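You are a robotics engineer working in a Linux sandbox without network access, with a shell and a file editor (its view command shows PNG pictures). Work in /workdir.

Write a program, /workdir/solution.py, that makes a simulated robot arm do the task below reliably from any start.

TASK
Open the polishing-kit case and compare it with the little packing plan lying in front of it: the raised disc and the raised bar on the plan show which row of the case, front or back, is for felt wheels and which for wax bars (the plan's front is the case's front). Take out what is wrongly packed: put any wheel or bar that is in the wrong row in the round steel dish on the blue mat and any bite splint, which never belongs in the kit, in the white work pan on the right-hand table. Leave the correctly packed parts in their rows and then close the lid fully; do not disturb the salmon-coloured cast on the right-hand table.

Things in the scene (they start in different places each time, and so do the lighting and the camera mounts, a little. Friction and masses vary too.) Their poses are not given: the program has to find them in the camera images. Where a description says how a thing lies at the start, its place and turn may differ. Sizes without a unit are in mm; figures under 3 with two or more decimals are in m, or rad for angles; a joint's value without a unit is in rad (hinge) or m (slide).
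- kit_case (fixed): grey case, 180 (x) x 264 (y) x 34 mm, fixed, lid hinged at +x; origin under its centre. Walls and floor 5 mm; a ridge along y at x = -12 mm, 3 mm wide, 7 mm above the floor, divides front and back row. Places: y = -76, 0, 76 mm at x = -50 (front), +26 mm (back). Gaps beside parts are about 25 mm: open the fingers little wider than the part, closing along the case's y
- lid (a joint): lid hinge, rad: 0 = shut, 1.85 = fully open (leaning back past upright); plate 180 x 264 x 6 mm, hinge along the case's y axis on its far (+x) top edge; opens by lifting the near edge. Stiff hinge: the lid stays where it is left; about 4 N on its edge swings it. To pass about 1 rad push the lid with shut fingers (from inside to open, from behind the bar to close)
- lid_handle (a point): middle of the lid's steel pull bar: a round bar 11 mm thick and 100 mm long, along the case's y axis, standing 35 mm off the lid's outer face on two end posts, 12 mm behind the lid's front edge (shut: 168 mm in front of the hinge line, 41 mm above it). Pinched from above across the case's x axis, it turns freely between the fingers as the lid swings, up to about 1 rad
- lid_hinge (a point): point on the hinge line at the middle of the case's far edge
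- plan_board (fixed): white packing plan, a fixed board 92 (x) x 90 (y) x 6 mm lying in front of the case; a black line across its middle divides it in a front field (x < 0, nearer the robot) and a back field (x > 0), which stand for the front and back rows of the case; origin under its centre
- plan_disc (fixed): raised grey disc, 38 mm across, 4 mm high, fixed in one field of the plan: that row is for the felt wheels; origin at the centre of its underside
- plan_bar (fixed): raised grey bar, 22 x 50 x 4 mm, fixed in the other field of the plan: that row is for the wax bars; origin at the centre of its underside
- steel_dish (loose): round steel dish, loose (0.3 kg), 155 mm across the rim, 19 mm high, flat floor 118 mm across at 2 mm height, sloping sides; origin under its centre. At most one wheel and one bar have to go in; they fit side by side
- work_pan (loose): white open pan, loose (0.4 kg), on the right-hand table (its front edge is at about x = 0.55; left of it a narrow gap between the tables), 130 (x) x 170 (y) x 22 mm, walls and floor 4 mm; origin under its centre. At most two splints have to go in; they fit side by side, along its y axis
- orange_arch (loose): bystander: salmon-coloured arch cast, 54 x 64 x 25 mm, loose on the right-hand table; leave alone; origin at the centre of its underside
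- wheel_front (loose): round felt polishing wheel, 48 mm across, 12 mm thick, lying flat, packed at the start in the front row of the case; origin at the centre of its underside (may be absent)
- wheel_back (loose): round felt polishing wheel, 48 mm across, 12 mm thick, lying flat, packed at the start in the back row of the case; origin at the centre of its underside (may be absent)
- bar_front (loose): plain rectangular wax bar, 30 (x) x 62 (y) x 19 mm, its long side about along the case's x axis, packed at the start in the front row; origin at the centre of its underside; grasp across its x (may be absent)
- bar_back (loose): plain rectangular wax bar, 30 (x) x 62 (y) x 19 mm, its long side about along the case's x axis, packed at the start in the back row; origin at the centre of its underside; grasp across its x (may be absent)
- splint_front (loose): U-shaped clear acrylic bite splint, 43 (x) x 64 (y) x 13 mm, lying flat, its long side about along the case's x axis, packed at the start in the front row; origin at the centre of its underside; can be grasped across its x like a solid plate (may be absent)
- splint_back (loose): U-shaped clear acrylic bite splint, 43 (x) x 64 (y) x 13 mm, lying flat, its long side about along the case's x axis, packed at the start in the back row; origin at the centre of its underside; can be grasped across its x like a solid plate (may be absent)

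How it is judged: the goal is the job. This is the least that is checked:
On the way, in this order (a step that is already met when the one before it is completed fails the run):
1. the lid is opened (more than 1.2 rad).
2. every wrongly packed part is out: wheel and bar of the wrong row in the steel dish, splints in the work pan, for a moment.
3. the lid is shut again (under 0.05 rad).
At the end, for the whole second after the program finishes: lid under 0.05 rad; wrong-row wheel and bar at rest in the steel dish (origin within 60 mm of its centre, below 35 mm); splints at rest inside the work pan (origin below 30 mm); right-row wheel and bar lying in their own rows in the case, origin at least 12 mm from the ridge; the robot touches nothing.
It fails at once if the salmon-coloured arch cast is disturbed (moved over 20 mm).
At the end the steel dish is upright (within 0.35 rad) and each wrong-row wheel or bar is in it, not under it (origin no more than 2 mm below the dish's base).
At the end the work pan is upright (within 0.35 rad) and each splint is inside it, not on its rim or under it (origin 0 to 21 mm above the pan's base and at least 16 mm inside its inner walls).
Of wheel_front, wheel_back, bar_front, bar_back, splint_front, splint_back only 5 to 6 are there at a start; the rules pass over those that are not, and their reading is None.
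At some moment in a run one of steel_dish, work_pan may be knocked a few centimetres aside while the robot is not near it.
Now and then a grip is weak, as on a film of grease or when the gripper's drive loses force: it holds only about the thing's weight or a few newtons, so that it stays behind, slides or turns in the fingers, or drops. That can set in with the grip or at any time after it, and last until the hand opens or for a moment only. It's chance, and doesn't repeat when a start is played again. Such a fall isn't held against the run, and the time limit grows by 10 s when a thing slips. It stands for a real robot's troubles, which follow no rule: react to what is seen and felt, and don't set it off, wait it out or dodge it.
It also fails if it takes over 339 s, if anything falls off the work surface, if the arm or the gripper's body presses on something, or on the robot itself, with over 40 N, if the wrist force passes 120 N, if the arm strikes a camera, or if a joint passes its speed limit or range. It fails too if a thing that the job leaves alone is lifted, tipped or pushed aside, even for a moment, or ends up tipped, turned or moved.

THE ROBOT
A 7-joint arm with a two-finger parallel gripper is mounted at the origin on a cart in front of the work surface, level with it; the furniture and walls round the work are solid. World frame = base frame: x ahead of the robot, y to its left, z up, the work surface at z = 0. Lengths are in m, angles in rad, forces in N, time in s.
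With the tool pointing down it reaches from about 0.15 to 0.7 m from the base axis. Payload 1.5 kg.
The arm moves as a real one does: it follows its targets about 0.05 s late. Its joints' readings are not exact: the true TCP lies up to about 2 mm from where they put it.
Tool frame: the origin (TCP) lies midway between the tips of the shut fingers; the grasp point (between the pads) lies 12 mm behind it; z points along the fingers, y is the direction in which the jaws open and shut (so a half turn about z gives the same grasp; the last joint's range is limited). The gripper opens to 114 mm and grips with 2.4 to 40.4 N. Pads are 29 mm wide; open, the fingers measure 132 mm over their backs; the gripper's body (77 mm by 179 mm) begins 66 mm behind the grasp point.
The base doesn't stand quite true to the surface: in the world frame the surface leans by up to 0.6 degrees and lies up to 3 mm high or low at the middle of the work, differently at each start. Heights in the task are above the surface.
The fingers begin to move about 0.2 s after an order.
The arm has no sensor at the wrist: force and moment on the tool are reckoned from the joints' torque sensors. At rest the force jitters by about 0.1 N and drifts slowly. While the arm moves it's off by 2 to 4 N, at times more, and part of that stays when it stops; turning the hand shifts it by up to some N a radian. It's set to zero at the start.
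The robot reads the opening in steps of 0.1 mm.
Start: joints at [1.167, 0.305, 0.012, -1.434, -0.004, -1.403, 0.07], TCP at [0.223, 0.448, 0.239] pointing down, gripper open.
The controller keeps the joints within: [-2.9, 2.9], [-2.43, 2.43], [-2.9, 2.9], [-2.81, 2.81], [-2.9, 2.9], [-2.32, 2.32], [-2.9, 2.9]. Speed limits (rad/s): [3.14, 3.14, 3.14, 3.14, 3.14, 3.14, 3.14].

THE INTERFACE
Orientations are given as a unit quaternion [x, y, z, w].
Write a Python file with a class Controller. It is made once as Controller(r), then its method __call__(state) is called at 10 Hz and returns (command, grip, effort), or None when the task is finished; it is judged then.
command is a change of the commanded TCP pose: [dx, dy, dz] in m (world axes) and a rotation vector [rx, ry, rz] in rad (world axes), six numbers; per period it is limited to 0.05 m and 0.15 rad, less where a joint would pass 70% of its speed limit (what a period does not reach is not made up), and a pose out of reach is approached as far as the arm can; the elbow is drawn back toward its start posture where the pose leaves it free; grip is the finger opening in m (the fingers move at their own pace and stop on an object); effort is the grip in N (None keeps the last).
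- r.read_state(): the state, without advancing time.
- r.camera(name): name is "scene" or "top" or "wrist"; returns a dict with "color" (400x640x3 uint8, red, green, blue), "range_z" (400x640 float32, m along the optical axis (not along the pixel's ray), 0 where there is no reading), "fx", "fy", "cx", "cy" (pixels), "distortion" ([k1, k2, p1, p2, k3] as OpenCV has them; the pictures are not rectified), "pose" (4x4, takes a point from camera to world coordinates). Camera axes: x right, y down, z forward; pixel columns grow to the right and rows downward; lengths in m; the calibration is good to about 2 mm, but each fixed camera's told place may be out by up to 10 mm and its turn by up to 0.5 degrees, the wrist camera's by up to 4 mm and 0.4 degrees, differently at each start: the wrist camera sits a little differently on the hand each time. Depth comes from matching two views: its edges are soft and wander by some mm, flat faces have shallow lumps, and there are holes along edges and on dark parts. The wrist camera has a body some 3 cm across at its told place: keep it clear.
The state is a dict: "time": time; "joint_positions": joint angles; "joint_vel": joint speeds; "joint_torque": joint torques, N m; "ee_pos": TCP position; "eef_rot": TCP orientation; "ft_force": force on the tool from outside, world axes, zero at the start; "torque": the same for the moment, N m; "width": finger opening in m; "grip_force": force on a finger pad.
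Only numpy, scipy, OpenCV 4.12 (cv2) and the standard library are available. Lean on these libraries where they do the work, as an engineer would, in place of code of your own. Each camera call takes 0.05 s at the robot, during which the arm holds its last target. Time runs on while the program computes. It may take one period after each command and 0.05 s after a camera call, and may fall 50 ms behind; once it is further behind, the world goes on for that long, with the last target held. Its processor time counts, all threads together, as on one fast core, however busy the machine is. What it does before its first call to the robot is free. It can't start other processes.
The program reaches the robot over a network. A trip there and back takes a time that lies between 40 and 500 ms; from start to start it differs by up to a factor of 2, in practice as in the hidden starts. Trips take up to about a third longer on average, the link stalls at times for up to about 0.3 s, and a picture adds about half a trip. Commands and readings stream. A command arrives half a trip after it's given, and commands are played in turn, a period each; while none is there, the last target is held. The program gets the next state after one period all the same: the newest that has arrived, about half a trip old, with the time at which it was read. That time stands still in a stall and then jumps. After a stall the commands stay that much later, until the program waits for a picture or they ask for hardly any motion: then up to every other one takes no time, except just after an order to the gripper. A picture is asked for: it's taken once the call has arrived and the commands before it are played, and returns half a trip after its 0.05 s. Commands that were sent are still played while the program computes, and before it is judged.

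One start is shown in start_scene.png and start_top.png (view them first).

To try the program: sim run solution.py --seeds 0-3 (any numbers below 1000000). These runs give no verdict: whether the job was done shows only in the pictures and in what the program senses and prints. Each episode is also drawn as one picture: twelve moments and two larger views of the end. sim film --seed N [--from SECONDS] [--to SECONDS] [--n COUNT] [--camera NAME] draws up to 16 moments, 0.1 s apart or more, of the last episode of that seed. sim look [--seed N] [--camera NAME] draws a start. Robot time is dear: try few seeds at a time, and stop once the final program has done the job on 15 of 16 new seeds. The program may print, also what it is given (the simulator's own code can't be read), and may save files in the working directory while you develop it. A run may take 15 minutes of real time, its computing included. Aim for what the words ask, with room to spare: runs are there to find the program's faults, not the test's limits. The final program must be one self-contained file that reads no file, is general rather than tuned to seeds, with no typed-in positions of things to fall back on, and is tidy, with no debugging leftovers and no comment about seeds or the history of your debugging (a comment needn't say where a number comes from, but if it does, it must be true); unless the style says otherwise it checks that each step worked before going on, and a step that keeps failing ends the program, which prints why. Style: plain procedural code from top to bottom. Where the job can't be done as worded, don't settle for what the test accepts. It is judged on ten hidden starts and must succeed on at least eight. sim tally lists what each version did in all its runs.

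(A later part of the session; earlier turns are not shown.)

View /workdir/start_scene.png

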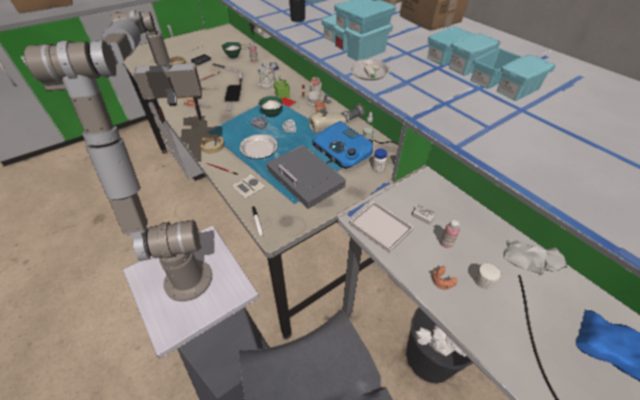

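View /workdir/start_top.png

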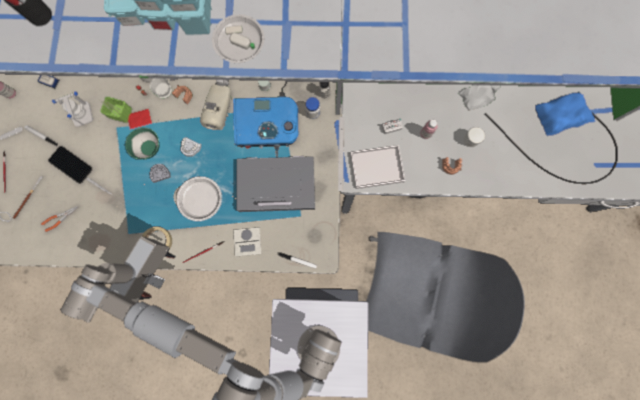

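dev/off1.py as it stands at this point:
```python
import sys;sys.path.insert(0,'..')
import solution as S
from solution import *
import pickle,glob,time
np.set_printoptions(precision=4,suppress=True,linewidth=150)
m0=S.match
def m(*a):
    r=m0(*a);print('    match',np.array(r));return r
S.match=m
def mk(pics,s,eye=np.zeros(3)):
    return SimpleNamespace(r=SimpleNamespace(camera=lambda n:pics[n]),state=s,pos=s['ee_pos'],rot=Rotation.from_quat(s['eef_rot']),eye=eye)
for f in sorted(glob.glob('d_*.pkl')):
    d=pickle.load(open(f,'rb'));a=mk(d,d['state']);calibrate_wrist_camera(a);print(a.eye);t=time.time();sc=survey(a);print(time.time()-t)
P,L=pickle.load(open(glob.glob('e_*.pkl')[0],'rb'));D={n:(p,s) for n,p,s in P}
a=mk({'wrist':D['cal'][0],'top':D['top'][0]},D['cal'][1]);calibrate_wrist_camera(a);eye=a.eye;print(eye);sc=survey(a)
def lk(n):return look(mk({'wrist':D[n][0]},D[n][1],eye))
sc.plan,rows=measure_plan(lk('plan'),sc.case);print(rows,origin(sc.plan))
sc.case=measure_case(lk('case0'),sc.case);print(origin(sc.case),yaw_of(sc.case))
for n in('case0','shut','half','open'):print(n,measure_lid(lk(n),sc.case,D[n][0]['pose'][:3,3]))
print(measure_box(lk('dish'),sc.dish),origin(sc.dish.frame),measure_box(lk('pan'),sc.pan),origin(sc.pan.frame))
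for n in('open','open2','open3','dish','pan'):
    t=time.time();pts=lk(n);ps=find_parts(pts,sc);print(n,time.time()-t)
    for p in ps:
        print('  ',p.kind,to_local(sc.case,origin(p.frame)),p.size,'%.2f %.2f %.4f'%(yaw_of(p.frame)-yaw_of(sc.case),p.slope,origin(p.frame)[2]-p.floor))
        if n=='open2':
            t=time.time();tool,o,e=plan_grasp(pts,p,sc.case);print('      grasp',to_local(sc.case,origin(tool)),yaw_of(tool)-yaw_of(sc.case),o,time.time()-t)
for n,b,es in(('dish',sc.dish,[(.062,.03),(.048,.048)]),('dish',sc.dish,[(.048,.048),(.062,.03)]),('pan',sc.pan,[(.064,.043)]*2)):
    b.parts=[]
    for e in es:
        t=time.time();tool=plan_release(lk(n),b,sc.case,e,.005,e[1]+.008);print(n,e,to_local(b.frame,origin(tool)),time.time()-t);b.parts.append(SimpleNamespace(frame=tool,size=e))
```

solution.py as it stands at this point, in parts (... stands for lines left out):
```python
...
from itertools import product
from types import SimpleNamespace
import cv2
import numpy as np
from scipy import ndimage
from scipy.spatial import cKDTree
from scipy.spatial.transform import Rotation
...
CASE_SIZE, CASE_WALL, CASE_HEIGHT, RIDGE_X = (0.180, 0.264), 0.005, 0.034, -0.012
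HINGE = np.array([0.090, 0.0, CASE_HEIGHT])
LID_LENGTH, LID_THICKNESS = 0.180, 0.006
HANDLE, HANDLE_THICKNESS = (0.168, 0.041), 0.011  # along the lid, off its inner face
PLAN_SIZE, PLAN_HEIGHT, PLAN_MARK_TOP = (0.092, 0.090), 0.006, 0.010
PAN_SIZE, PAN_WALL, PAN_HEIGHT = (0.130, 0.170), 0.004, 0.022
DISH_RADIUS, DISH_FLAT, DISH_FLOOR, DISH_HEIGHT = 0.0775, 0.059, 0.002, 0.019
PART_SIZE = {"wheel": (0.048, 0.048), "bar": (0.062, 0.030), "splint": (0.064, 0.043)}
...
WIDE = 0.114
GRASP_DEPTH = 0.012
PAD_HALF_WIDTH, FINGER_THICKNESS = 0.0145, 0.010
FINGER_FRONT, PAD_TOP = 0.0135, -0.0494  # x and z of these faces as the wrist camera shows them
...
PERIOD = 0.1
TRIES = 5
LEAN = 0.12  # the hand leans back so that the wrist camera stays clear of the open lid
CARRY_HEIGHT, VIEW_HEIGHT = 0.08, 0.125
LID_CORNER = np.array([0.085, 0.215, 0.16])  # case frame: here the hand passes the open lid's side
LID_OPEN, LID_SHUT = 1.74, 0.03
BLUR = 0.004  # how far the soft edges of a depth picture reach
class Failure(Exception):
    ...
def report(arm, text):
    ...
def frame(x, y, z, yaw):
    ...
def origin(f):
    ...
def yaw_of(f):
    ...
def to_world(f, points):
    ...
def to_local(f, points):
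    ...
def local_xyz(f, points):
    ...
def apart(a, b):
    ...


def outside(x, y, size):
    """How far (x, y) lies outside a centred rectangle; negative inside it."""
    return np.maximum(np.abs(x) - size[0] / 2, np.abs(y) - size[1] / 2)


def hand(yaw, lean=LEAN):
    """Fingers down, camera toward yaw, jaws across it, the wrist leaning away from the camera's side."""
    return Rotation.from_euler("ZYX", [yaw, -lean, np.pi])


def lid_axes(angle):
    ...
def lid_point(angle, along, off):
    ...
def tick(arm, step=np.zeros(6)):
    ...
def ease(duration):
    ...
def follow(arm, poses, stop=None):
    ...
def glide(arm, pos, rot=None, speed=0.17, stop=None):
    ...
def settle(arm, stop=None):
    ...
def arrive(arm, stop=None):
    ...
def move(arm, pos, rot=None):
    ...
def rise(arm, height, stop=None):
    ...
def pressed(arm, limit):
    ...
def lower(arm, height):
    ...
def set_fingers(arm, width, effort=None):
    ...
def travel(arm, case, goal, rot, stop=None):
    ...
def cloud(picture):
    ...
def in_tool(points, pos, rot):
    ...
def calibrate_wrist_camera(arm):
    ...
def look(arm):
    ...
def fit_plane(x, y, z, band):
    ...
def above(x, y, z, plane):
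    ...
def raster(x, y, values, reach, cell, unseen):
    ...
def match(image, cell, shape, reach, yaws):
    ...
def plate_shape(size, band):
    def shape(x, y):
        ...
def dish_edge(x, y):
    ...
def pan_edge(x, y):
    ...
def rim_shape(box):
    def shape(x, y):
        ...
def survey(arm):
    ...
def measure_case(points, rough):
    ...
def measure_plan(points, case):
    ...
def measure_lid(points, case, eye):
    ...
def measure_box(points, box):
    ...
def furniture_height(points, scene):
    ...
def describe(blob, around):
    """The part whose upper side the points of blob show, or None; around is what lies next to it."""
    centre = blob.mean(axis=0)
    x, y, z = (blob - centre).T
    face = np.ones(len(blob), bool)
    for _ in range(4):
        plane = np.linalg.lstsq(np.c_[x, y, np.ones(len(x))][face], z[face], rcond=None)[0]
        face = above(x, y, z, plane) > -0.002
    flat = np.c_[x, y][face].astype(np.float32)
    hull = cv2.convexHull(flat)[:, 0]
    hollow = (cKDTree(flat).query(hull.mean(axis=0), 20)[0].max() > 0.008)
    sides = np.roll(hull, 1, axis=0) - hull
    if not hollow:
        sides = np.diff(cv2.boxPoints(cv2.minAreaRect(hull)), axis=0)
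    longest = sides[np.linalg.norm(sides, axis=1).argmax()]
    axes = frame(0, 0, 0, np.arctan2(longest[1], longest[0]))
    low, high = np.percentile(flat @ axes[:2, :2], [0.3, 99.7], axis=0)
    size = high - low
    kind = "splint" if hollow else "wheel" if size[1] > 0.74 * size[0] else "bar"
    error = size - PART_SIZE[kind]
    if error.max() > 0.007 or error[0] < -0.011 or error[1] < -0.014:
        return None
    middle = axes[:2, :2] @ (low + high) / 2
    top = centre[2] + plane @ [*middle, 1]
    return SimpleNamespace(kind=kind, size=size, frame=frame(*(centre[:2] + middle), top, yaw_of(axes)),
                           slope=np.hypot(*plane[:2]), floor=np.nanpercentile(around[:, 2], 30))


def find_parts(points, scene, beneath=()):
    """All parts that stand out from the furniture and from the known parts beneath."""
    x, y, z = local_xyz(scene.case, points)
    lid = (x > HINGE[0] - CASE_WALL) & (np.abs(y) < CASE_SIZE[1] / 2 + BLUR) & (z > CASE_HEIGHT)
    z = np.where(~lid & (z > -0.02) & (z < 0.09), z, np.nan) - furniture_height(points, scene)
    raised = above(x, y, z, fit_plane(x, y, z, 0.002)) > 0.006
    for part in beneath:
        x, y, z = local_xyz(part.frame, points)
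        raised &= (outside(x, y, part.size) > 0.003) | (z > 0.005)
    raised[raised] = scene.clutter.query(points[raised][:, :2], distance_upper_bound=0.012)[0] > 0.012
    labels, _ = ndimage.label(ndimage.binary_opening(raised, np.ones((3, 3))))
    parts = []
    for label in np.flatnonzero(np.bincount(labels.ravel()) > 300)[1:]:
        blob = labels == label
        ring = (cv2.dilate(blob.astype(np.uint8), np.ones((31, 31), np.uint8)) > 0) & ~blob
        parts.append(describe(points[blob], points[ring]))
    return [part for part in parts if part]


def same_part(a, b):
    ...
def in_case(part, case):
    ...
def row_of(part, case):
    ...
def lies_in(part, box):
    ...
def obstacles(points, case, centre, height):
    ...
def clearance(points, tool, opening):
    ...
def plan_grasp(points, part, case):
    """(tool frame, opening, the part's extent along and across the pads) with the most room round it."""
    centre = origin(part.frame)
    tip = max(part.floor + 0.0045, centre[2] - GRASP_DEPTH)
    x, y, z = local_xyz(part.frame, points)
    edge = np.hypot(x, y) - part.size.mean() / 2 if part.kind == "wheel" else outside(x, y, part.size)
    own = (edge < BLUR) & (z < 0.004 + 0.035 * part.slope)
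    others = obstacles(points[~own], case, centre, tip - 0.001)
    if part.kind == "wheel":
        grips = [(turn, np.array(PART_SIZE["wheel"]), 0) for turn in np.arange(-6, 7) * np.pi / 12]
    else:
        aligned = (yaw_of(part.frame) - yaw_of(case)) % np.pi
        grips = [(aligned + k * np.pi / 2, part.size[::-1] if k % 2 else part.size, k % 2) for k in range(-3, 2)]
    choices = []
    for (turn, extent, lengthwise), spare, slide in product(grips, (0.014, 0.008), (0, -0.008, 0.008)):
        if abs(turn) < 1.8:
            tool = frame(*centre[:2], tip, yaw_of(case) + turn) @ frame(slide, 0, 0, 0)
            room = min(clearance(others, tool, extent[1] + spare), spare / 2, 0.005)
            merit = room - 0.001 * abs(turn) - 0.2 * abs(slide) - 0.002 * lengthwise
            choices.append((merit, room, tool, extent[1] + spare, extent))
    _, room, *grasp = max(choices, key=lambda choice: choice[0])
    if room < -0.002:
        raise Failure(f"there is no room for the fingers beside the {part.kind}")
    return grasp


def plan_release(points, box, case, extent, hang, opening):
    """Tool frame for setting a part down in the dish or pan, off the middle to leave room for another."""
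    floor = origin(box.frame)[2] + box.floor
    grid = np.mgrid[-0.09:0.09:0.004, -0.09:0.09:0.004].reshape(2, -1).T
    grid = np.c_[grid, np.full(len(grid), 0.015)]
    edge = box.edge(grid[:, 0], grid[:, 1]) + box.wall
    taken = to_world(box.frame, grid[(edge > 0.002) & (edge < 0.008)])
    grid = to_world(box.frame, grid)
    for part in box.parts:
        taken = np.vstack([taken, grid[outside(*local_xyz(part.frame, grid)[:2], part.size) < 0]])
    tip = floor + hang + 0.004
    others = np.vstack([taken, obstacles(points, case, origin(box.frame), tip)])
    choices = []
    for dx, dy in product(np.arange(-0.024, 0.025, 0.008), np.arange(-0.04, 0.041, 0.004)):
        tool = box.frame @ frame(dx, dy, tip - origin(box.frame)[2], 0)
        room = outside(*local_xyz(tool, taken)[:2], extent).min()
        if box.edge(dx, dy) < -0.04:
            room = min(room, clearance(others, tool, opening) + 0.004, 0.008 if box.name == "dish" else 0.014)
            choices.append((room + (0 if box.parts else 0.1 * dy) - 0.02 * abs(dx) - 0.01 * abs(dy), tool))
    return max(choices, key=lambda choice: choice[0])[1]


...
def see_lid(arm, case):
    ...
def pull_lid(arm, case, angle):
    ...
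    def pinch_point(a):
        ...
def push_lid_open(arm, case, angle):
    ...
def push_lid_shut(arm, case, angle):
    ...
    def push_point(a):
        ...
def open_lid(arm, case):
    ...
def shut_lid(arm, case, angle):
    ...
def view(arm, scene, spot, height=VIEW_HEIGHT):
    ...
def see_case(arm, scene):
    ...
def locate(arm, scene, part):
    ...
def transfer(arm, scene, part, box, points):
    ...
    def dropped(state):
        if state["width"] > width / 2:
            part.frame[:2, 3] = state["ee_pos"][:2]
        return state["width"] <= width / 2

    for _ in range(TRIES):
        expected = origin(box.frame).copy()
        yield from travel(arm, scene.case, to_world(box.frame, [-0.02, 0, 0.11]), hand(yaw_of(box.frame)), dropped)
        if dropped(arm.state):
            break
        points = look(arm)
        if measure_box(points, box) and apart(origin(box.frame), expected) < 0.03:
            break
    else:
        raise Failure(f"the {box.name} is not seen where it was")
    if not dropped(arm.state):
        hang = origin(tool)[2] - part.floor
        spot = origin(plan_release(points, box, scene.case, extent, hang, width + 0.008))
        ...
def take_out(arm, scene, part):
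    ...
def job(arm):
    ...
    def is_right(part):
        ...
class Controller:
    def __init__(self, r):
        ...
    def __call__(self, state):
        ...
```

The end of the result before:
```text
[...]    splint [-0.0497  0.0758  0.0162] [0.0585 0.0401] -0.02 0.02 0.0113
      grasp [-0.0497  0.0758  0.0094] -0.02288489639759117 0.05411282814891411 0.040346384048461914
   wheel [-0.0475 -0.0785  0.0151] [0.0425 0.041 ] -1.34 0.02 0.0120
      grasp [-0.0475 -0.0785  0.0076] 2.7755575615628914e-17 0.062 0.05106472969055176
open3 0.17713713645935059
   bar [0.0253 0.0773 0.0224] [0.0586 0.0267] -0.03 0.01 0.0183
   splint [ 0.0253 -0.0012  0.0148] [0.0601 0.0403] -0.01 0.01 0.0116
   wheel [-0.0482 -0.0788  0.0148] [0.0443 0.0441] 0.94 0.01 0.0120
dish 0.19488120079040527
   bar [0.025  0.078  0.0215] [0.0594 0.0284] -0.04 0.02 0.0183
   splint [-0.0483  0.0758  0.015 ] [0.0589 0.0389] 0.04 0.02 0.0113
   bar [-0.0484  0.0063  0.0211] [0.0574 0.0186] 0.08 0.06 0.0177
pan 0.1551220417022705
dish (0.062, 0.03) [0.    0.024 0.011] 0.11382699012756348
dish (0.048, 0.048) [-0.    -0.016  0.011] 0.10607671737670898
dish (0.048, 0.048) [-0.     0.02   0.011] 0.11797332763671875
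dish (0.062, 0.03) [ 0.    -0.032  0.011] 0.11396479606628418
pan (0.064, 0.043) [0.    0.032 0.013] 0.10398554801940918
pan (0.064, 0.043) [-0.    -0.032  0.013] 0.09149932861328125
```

```bash
cd /workdir; python3 - <<'E'
s=open('solution.py').read()
def rep(a,b):
    global s
    assert s.count(a)==1,a
    s=s.replace(a,b)
rep("size = high - low\n","size = high - low + BLUR\n")
rep("error.max() > 0.007 or error[0] < -0.011 or error[1] < -0.014","error.max() > 0.008 or error[0] < -0.009 or error[1] < -0.013")
rep("size[1] > 0.74 * size[0]","size[1] > 0.72 * size[0]")
rep('''def hand(yaw''','''def outside_part(x, y, kind, size):
    return np.hypot(x, y) - size[0] / 2 if kind == "wheel" else outside(x, y, size)


def hand(yaw''')
rep("raised &= (outside(x, y, part.size) > 0.003)","raised &= (outside_part(x, y, part.kind, part.size) > 0.003)")
rep('''    edge = np.hypot(x, y) - part.size.mean() / 2 if part.kind == "wheel" else outside(x, y, part.size)
    own = (edge < BLUR) &''','''    own = (outside_part(x, y, part.kind, part.size) < 0.003) &''')
rep("part.floor + 0.0045","part.floor + 0.005")
rep("def plan_release(points, box, case, extent, hang, opening)","def plan_release(points, box, case, kind, extent, hang, opening)")
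rep("plan_release(points, box, scene.case, extent,","plan_release(points, box, scene.case, part.kind, extent,")
a=s.index("    grid = np.mgrid[-0.09:0.09"); b=s.index("    return max(choices, key=lambda choice: choice[0])[1]")
s=s[:a]+'''    x, y = np.mgrid[-0.09:0.09:0.003, -0.09:0.09:0.003].reshape(2, -1)
    grid = to_world(box.frame, np.c_[x, y, np.full(len(x), box.floor + 0.015)])
    up_the_side = box.edge(x, y) + box.wall - (0.005 if box.name == "dish" else 0)
    taken = (up_the_side > 0) & (up_the_side < 0.005)
    for part in box.parts:
        taken |= outside_part(*local_xyz(part.frame, grid)[:2], part.kind, part.size) < 0
    tip = floor + hang + 0.004
    others = np.vstack([grid[taken], obstacles(points, case, origin(box.frame), tip)])
    enough = 0.005 if box.name == "dish" else 0.012
    choices = []
    for dx, dy in product(np.arange(-0.024, 0.025, 0.008), np.arange(-0.036, 0.037, 0.003)):
        if box.edge(dx, dy) < -0.04:
            tool = box.frame @ frame(dx, dy, tip - origin(box.frame)[2], 0)
            room = outside_part(*local_xyz(tool, grid[taken])[:2], kind, extent).min()
            room = min(room, clearance(others, tool, opening) + 0.003, enough)
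            choices.append((room + (0 if box.parts else 0.1 * dy) - 0.02 * abs(dx) - 0.01 * abs(dy), tool))
'''+s[b:]
open('solution.py','w').write(s)
E
cd dev; sed -i "s/plan_release(lk(n),b,sc.case,e,/plan_release(lk(n),b,sc.case,(k:='wheel' if e[0]<.05 else 'bar'),e,/; s/SimpleNamespace(frame=tool,size=e)/SimpleNamespace(frame=tool,size=e,kind=k)/" off1.py
python3 - <<'E'
s=open('off1.py').read()
s=s.replace("r=m0(*a);print('    match',np.array(r));return r","""r=m0(*a);im=a[0].copy();c=len(im)//2;i,j=int(c+r[1]/a[1]),int(c+r[2]/a[1]);k=int(.1/a[1]);im[max(0,i-k):i+k,max(0,j-k):j+k]=np.median(im);print('    match',np.array(r),np.array(m0(im,*a[1:])));return r""")
exec(s)
E
cat > rec_tail.py <<'E'

import pickle, time
_C=Controller
class _R:
    def __init__(s,r,log): s.r=r; s.log=log; s.arm=None
    def read_state(s): return s.r.read_state()
    def camera(s,n):
        p=s.r.camera(n); a=s.arm; s.log.append((n,p,a.state['time'],a.pos,a.rot.as_quat(),a.eye)); return p
class Controller(_C):
    def __init__(s,r):
        s.pics=[];s.states=[];rr=_R(r,s.pics);_C.__init__(s,rr);rr.arm=s.arm
    def __call__(s,st):
        out=None
        try:
            out=_C.__call__(s,st); s.states.append((st,s.arm.pos,s.arm.grip))
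            return out
        finally:
            if out is None:
                n='/workdir/dev/r_%d.pkl'%int(time.time()*1000%1e9);print(n);pickle.dump((s.pics,s.states),open(n,'wb'))
E
cat ../solution.py rec_tail.py > rec.py; cd ..; time sim run dev/rec.py --seeds 0-3
```

```text
[0.0009 0.0029 0.0012]
    match [0.8557 0.504  0.228  0.15  ] [0.426 0.508 0.228 0.12 ]
    match [0.0084 0.468  0.484  0.    ] [0.0053 0.288  0.576  0.    ]
    match [ 0.0054  0.62   -0.18    0.    ] [ 0.0037  0.764  -0.464  -0.03  ]
0.7382755279541016
[ 0.0016 -0.0015  0.0018]
    match [ 0.8429  0.524   0.156  -0.15  ] [ 0.418  0.528  0.156 -0.12 ]
    match [0.011 0.488 0.464 0.   ] [0.0052 0.748  0.252  0.    ]
    match [ 0.0054  0.636  -0.172   0.09  ] [ 0.0033  0.772  -0.476  -0.03  ]
0.6851625442504883
[ 0.0025 -0.0009 -0.0006]
    match [ 0.8486  0.52    0.2    -0.15  ] [ 0.4186  0.524   0.2    -0.12  ]
    match [0.009 0.48  0.48  0.   ] [0.0058 0.752  0.168  0.    ]
    match [ 0.0058  0.636  -0.232   0.18  ] [ 0.0038  0.752  -0.464   0.36  ]
0.6946516036987305
[-0.0004 -0.001   0.0014]
    match [0.84  0.508 0.16  0.03 ] [0.4385 0.508  0.16   0.03  ]
    match [0.0098 0.5    0.404  0.    ] [0.0058 0.74   0.252  0.    ]
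    match [ 0.0046  0.624  -0.184  -0.12  ] [ 0.0035  0.76   -0.484   0.15  ]
0.6903579235076904
[-0.0015 -0.0004 -0.0024]
    match [ 0.8435  0.54    0.168  -0.12  ] [ 0.4142  0.544   0.168  -0.12  ]
    match [0.0102 0.476  0.464  0.    ] [0.0057 0.728  0.26   0.    ]
    match [ 0.0055  0.628  -0.2     0.06  ] [ 0.0036  0.7    -0.448   0.6   ]
0.628655195236206
[-0.0034 -0.0013 -0.0012]
    match [ 0.8399  0.528   0.176  -0.06  ] [ 0.4206  0.528   0.176  -0.06  ]
    match [0.0087 0.508  0.428  0.    ] [0.0052 0.748  0.168  0.    ]
    match [ 0.0052  0.62   -0.256   0.12  ] [ 0.0034  0.692  -0.408  -0.6   ]
0.6737463474273682
[ 0.0016 -0.0016  0.0018]
    match [ 0.8444  0.528   0.156  -0.15  ] [ 0.4154  0.528   0.156  -0.15  ]
    match [0.0099 0.484  0.464  0.    ] [0.0055 0.748  0.252  0.    ]
    match [ 0.0052  0.64   -0.176   0.06  ] [ 0.0031  0.7    -0.408  -0.6   ]
    match [ 0.8899 -0.002   0.078   0.27  ] [ 0.063  0.018 -0.064 -0.3  ]
{'wheel': -1, 'bar': 1} [0.33   0.2648 0.    ]
    match [ 0.6916 -0.013  -0.001   0.    ] [ 0.4553 -0.004  -0.001   0.    ]
[0.515  0.157  0.0068] -0.1499999999999995
case0 -2.0816681711721685e-17
shut 0.004999999999999977
half 1.0299999999999994
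open 1.829999999999999
    match [ 0.0147 -0.072  -0.006   0.    ] [ 0.0022  0.096  -0.108   0.    ]
    match [ 0.0114 -0.012   0.008   0.    ] [ 0.0017  0.062  -0.018   0.    ]
True [0.4119 0.4688 0.0074] True [ 0.6275 -0.1687  0.0009]
open 0.30505919456481934
   splint [ 0.0253 -0.001   0.015 ] [0.0632 0.0441] 0.02 0.01 0.0114
   bar [0.0238 0.0774 0.0227] [0.0614 0.0319] -0.01 0.02 0.0182
   bar [-0.0484  0.0006  0.0222] [0.0618 0.0301] 0.00 0.01 0.0180
   splint [-0.0502  0.0769  0.016 ] [0.0623 0.0459] -0.01 0.01 0.0110
   wheel [-0.0498 -0.0779  0.0151] [0.047  0.0461] 1.68 0.01 0.0120
open2 0.194807767868042
   bar [0.0246 0.077  0.0227] [0.0615 0.0316] 0.00 0.02 0.0182
      grasp [0.0246 0.077  0.0107] 9.691119193980247e-05 0.04563746519070939 0.04519009590148926
   splint [ 0.0259 -0.0012  0.015 ] [0.0621 0.0447] 0.04 0.01 0.0114
      grasp [ 0.0259 -0.0012  0.0086] 0.03743917644023845 0.05871844278112992 0.045305728912353516
   bar [-0.0479 -0.0002  0.0223] [0.0623 0.0301] 0.01 0.01 0.0181
      grasp [-0.0479 -0.0002  0.0103] 0.011395627260207708 0.04413730126439338 0.04355001449584961
   splint [-0.0497  0.0758  0.0162] [0.0625 0.0441] -0.02 0.02 0.0113
      grasp [-0.0497  0.0758  0.0099] -0.02288489639759117 0.05811282814891411 0.04796457290649414
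   wheel [-0.0475 -0.0785  0.0151] [0.0465 0.045 ] -1.34 0.02 0.0120
      grasp [-0.0475 -0.0785  0.0081] 2.7755575615628914e-17 0.062 0.05604410171508789
open3 0.1870899200439453
   bar [0.0253 0.0773 0.0224] [0.0626 0.0307] -0.03 0.01 0.0183
   splint [ 0.0253 -0.0012  0.0148] [0.0641 0.0443] -0.01 0.01 0.0116
   wheel [-0.0482 -0.0788  0.0148] [0.0483 0.0481] 0.94 0.01 0.0120
dish 0.19389653205871582
   bar [0.025  0.078  0.0215] [0.0634 0.0324] -0.04 0.02 0.0183
   splint [-0.0483  0.0758  0.015 ] [0.0629 0.0429] 0.04 0.02 0.0113
   bar [-0.0484  0.0063  0.0211] [0.0614 0.0226] 0.08 0.06 0.0177
pan 0.16927862167358398
dish (0.062, 0.03) [-0.     0.03   0.011] 0.14335370063781738
dish (0.048, 0.048) [-0.    -0.021  0.011] 0.13481712341308594
dish (0.048, 0.048) [0.    0.021 0.011] 0.1198432445526123
dish (0.062, 0.03) [ 0.    -0.03   0.011] 0.13459372520446777
pan (0.064, 0.043) [0.    0.033 0.013] 0.1283726692199707
pan (0.064, 0.043) [-0.    -0.033  0.013] 0.13537287712097168
seed 0: ran (105.77 s, 2.78 s of it while the program computed)
  peaks (forces smoothed over 0.04 s; joint_speed as a share of its limit): {'wrist_N': 15.48, 'joint_speed': 0.44}
  printed:
       4.9 s  the plan puts the wheels in the front row
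      25.4 s  the lid stands at 0.99 rad
      33.5 s  the lid stands at 1.82 rad
      35.2 s  to stay: bar, wheel; to go: bar, splint, splint
      49.5 s  the bar lies in the dish
      66.3 s  the splint lies in the pan
      86.0 s  the splint lies in the pan
     104.0 s  the lid stands at -0.00 rad
     104.0 s  done
    /workdir/dev/r_219433949.pkl
seed 1: ran (119.62 s, 3.27 s of it while the program computed)
  peaks (forces smoothed over 0.04 s; joint_speed as a share of its limit): {'wrist_N': 12.31, 'joint_speed': 0.4}
  printed:
       4.7 s  the plan puts the wheels in the front row
      24.9 s  the lid stands at 0.99 rad
      32.2 s  the lid stands at 1.82 rad
      33.9 s  to stay: bar, wheel; to go: wheel, bar, splint, splint
      47.5 s  the wheel lies in the dish
      62.5 s  the bar lies in the dish
      79.9 s  the splint lies in the pan
     100.0 s  the splint lies in the pan
     118.0 s  the lid stands at -0.00 rad
     118.0 s  done
    /workdir/dev/r_219492528.pkl
seed 2: ran (101.42 s, 2.65 s of it while the program computed)
  peaks (forces smoothed over 0.04 s; joint_speed as a share of its limit): {'wrist_N': 10.85, 'joint_speed': 0.44}
  printed:
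       5.0 s  the plan puts the wheels in the front row
      25.6 s  the lid stands at 1.00 rad
      32.8 s  the lid stands at 1.83 rad
      34.6 s  to stay: bar, wheel; to go: wheel, bar, splint
      48.2 s  the wheel lies in the dish
      64.2 s  the bar lies in the dish
      82.0 s  the splint lies in the pan
      99.7 s  the lid stands at -0.01 rad
      99.7 s  done
    /workdir/dev/r_219435254.pkl
seed 3: ran (118.66 s, 3.25 s of it while the program computed)
  peaks (forces smoothed over 0.04 s; joint_speed as a share of its limit): {'wrist_N': 13.1, 'joint_speed': 0.42}
  printed:
       4.9 s  the plan puts the wheels in the back row
      25.1 s  the lid stands at 1.00 rad
      32.6 s  the lid stands at 1.83 rad
      34.3 s  to stay: wheel; to go: bar, wheel, splint, splint
      48.1 s  the bar lies in the dish
      62.6 s  the wheel lies in the dish
      80.7 s  the splint lies in the pan
      98.3 s  the splint lies in the pan
     116.8 s  the lid stands at -0.01 rad
     116.8 s  done
    /workdir/dev/r_219488074.pkl
seed 0 drawn, picture: /workdir/pics/film_11_0.png
seed 1 drawn, picture: /workdir/pics/film_11_1.png
seed 2 drawn, picture: /workdir/pics/film_11_2.png
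seed 3 drawn, picture: /workdir/pics/film_11_3.png
4 run

real	5m52.609s
user	0m0.023s
sys	0m0.023s
```

View /workdir/pics/film_11_1.png

View /workdir/pics/film_11_3.png

```bash
cd /workdir/dev; cat > sheet.py <<'E'
import sys,pickle,cv2,numpy as np
P,S=pickle.load(open(sys.argv[1],'rb'))
t0,t1=(float(sys.argv[2]),float(sys.argv[3])) if len(sys.argv)>2 else (0,999)
ims=[]
for n,p,t,*_ in P:
    if t0<=t<=t1:
        im=cv2.resize(p['color'][...,::-1],(448,280));cv2.putText(im,'%.1f'%t,(5,20),0,.7,(0,255,255),2);ims.append(im)
while len(ims)%4:ims.append(ims[0]*0)
cv2.imwrite('a.png',np.vstack([np.hstack(ims[i:i+4]) for i in range(0,len(ims),4)]))
E
python3 sheet.py r_219492528.pkl; cat > grips.py <<'E'
import sys,pickle,numpy as np
for f in sys.argv[1:]:
    P,S=pickle.load(open(f,'rb'));print(f);seg=[]
    for st,pos,g in S:
        if st['grip_force']>0.5: seg.append(st)
        elif seg:
            w=np.array([s['width'] for s in seg]);F=np.array([s['ft_force'] for s in seg]);gf=np.array([s['grip_force'] for s in seg])
            print('  %.1f-%.1f w %.1f..%.1f gf %.1f..%.1f |F|max %.1f Fz0 %.1f Fzend %.1f'%(seg[0]['time'],seg[-1]['time'],w.min()*1e3,w.max()*1e3,gf[1:-1].min(initial=99),gf.max(),np.linalg.norm(F,axis=1).max(),F[0,2],F[-1,2]));seg=[]
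E
python3 grips.py r_*.pkl
```

View /workdir/dev/a.png

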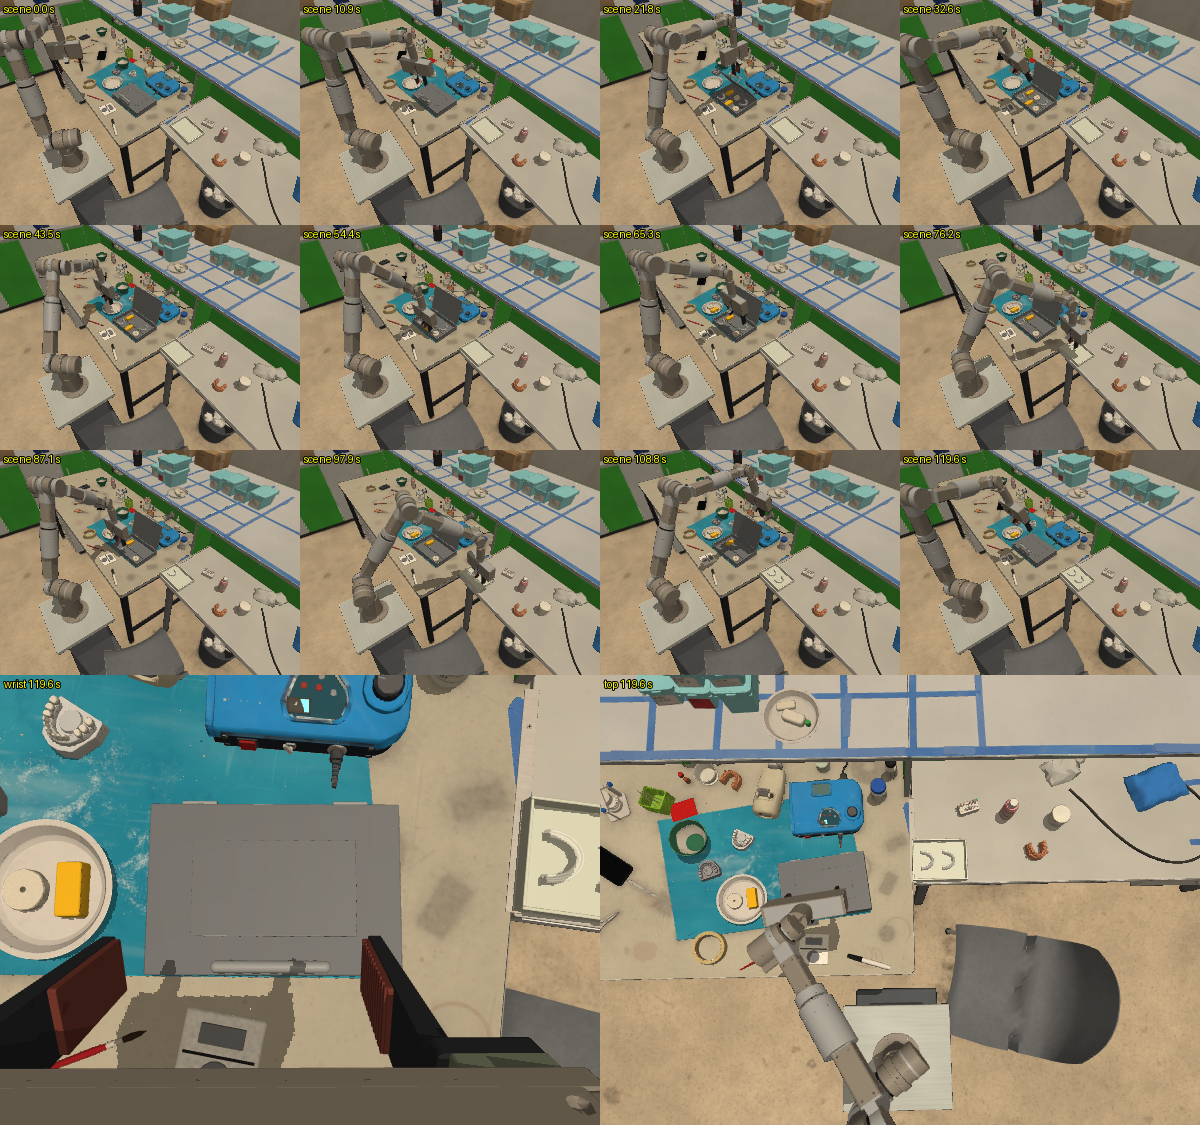

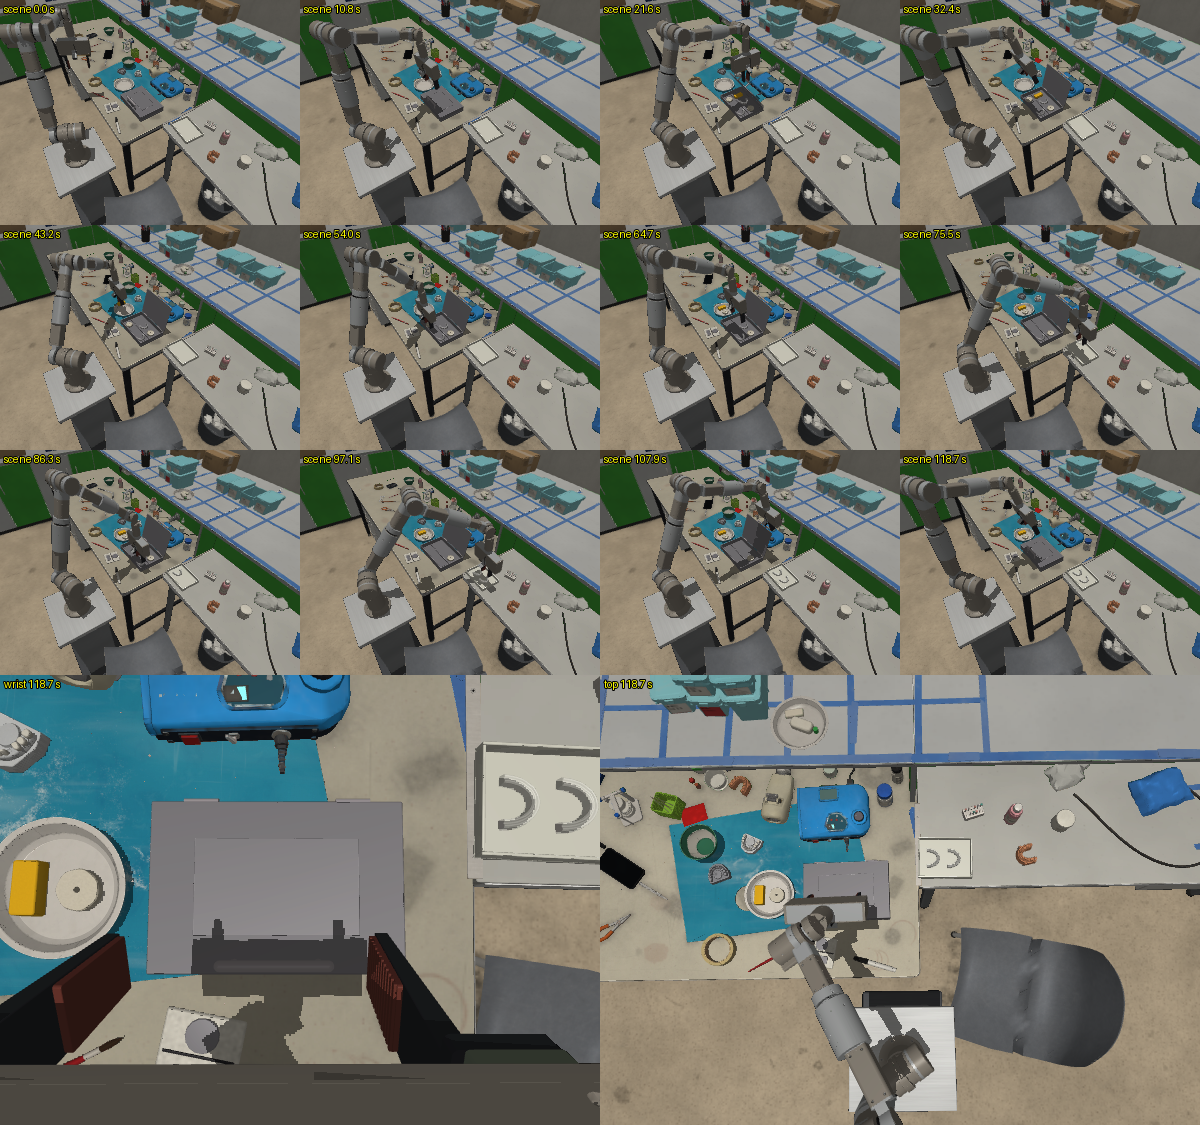

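```text
r_219433949.pkl
  16.0-21.7 w 10.6..12.4 gf 25.0..25.0 |F|max 16.0 Fz0 -0.5 Fzend 3.1
  29.4-31.9 w 0.4..0.4 gf 0.7..1.9 |F|max 4.9 Fz0 -0.8 Fzend -0.4
  40.5-47.1 w 30.2..30.2 gf 15.0..15.0 |F|max 5.6 Fz0 1.1 Fzend -0.0
  56.7-63.8 w 40.9..40.9 gf 14.9..15.0 |F|max 5.1 Fz0 0.4 Fzend 0.3
  75.1-83.5 w 41.0..41.0 gf 14.9..14.9 |F|max 4.9 Fz0 -0.2 Fzend 0.3
  96.3-98.3 w 0.5..0.5 gf 0.6..0.7 |F|max 7.3 Fz0 -0.9 Fzend 1.3
  101.5-102.0 w 0.5..0.5 gf 2.3..2.9 |F|max 8.1 Fz0 5.1 Fzend 6.5
r_219435254.pkl
  16.0-21.7 w 10.6..13.8 gf 25.0..25.0 |F|max 9.9 Fz0 0.3 Fzend 1.2
  29.0-31.4 w 0.4..0.4 gf 0.7..1.9 |F|max 7.4 Fz0 1.2 Fzend -0.0
  40.1-45.9 w 43.9..43.9 gf 15.0..15.0 |F|max 4.2 Fz0 -1.0 Fzend -0.5
  55.0-61.5 w 30.2..30.2 gf 15.0..15.0 |F|max 3.9 Fz0 0.7 Fzend 0.5
  69.9-79.6 w 41.0..41.0 gf 14.9..15.0 |F|max 3.1 Fz0 0.9 Fzend -0.7
  92.1-94.1 w 0.5..0.5 gf 0.6..0.7 |F|max 3.4 Fz0 -2.0 Fzend -0.7
  97.2-97.7 w 0.5..0.5 gf 3.7..4.0 |F|max 8.8 Fz0 3.9 Fzend 7.6
r_219488074.pkl
  15.6-21.3 w 10.6..11.4 gf 25.0..25.0 |F|max 12.9 Fz0 -2.5 Fzend 2.0
  28.8-31.1 w 0.4..0.4 gf 0.7..2.4 |F|max 8.6 Fz0 3.3 Fzend -1.7
  39.8-45.3 w 30.2..30.2 gf 15.0..15.0 |F|max 5.4 Fz0 1.6 Fzend -2.3
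  54.3-59.9 w 43.6..43.8 gf 15.0..15.0 |F|max 4.1 Fz0 0.3 Fzend 0.1
  69.0-78.1 w 41.1..41.1 gf 14.9..15.0 |F|max 4.8 Fz0 -0.2 Fzend -2.9
  88.5-95.8 w 41.1..41.1 gf 14.9..14.9 |F|max 4.2 Fz0 -1.3 Fzend -0.5
  109.2-111.3 w 0.5..0.5 gf 0.5..0.7 |F|max 4.7 Fz0 -4.2 Fzend -0.5
  114.3-114.8 w 0.5..0.5 gf 1.8..4.4 |F|max 8.4 Fz0 2.9 Fzend 1.6
r_219492528.pkl
  15.2-20.9 w 10.6..13.8 gf 25.0..25.0 |F|max 15.2 Fz0 0.0 Fzend 1.9
  28.5-30.8 w 0.4..0.4 gf 0.7..2.0 |F|max 8.0 Fz0 3.0 Fzend 0.3
  39.1-45.1 w 43.2..43.4 gf 15.0..15.0 |F|max 4.8 Fz0 0.8 Fzend -0.6
  54.0-60.0 w 30.2..30.2 gf 15.0..15.0 |F|max 5.3 Fz0 0.7 Fzend -1.7
  69.0-77.3 w 41.0..41.0 gf 14.9..15.0 |F|max 5.6 Fz0 0.2 Fzend -0.1
  89.2-97.5 w 41.0..41.0 gf 14.9..14.9 |F|max 5.8 Fz0 1.0 Fzend -0.8
  110.6-112.6 w 0.5..0.5 gf 0.5..0.7 |F|max 3.0 Fz0 -2.3 Fzend 0.9
  115.7-116.1 w 0.5..0.5 gf 4.8..4.9 |F|max 11.0 Fz0 6.1 Fzend 8.6
```

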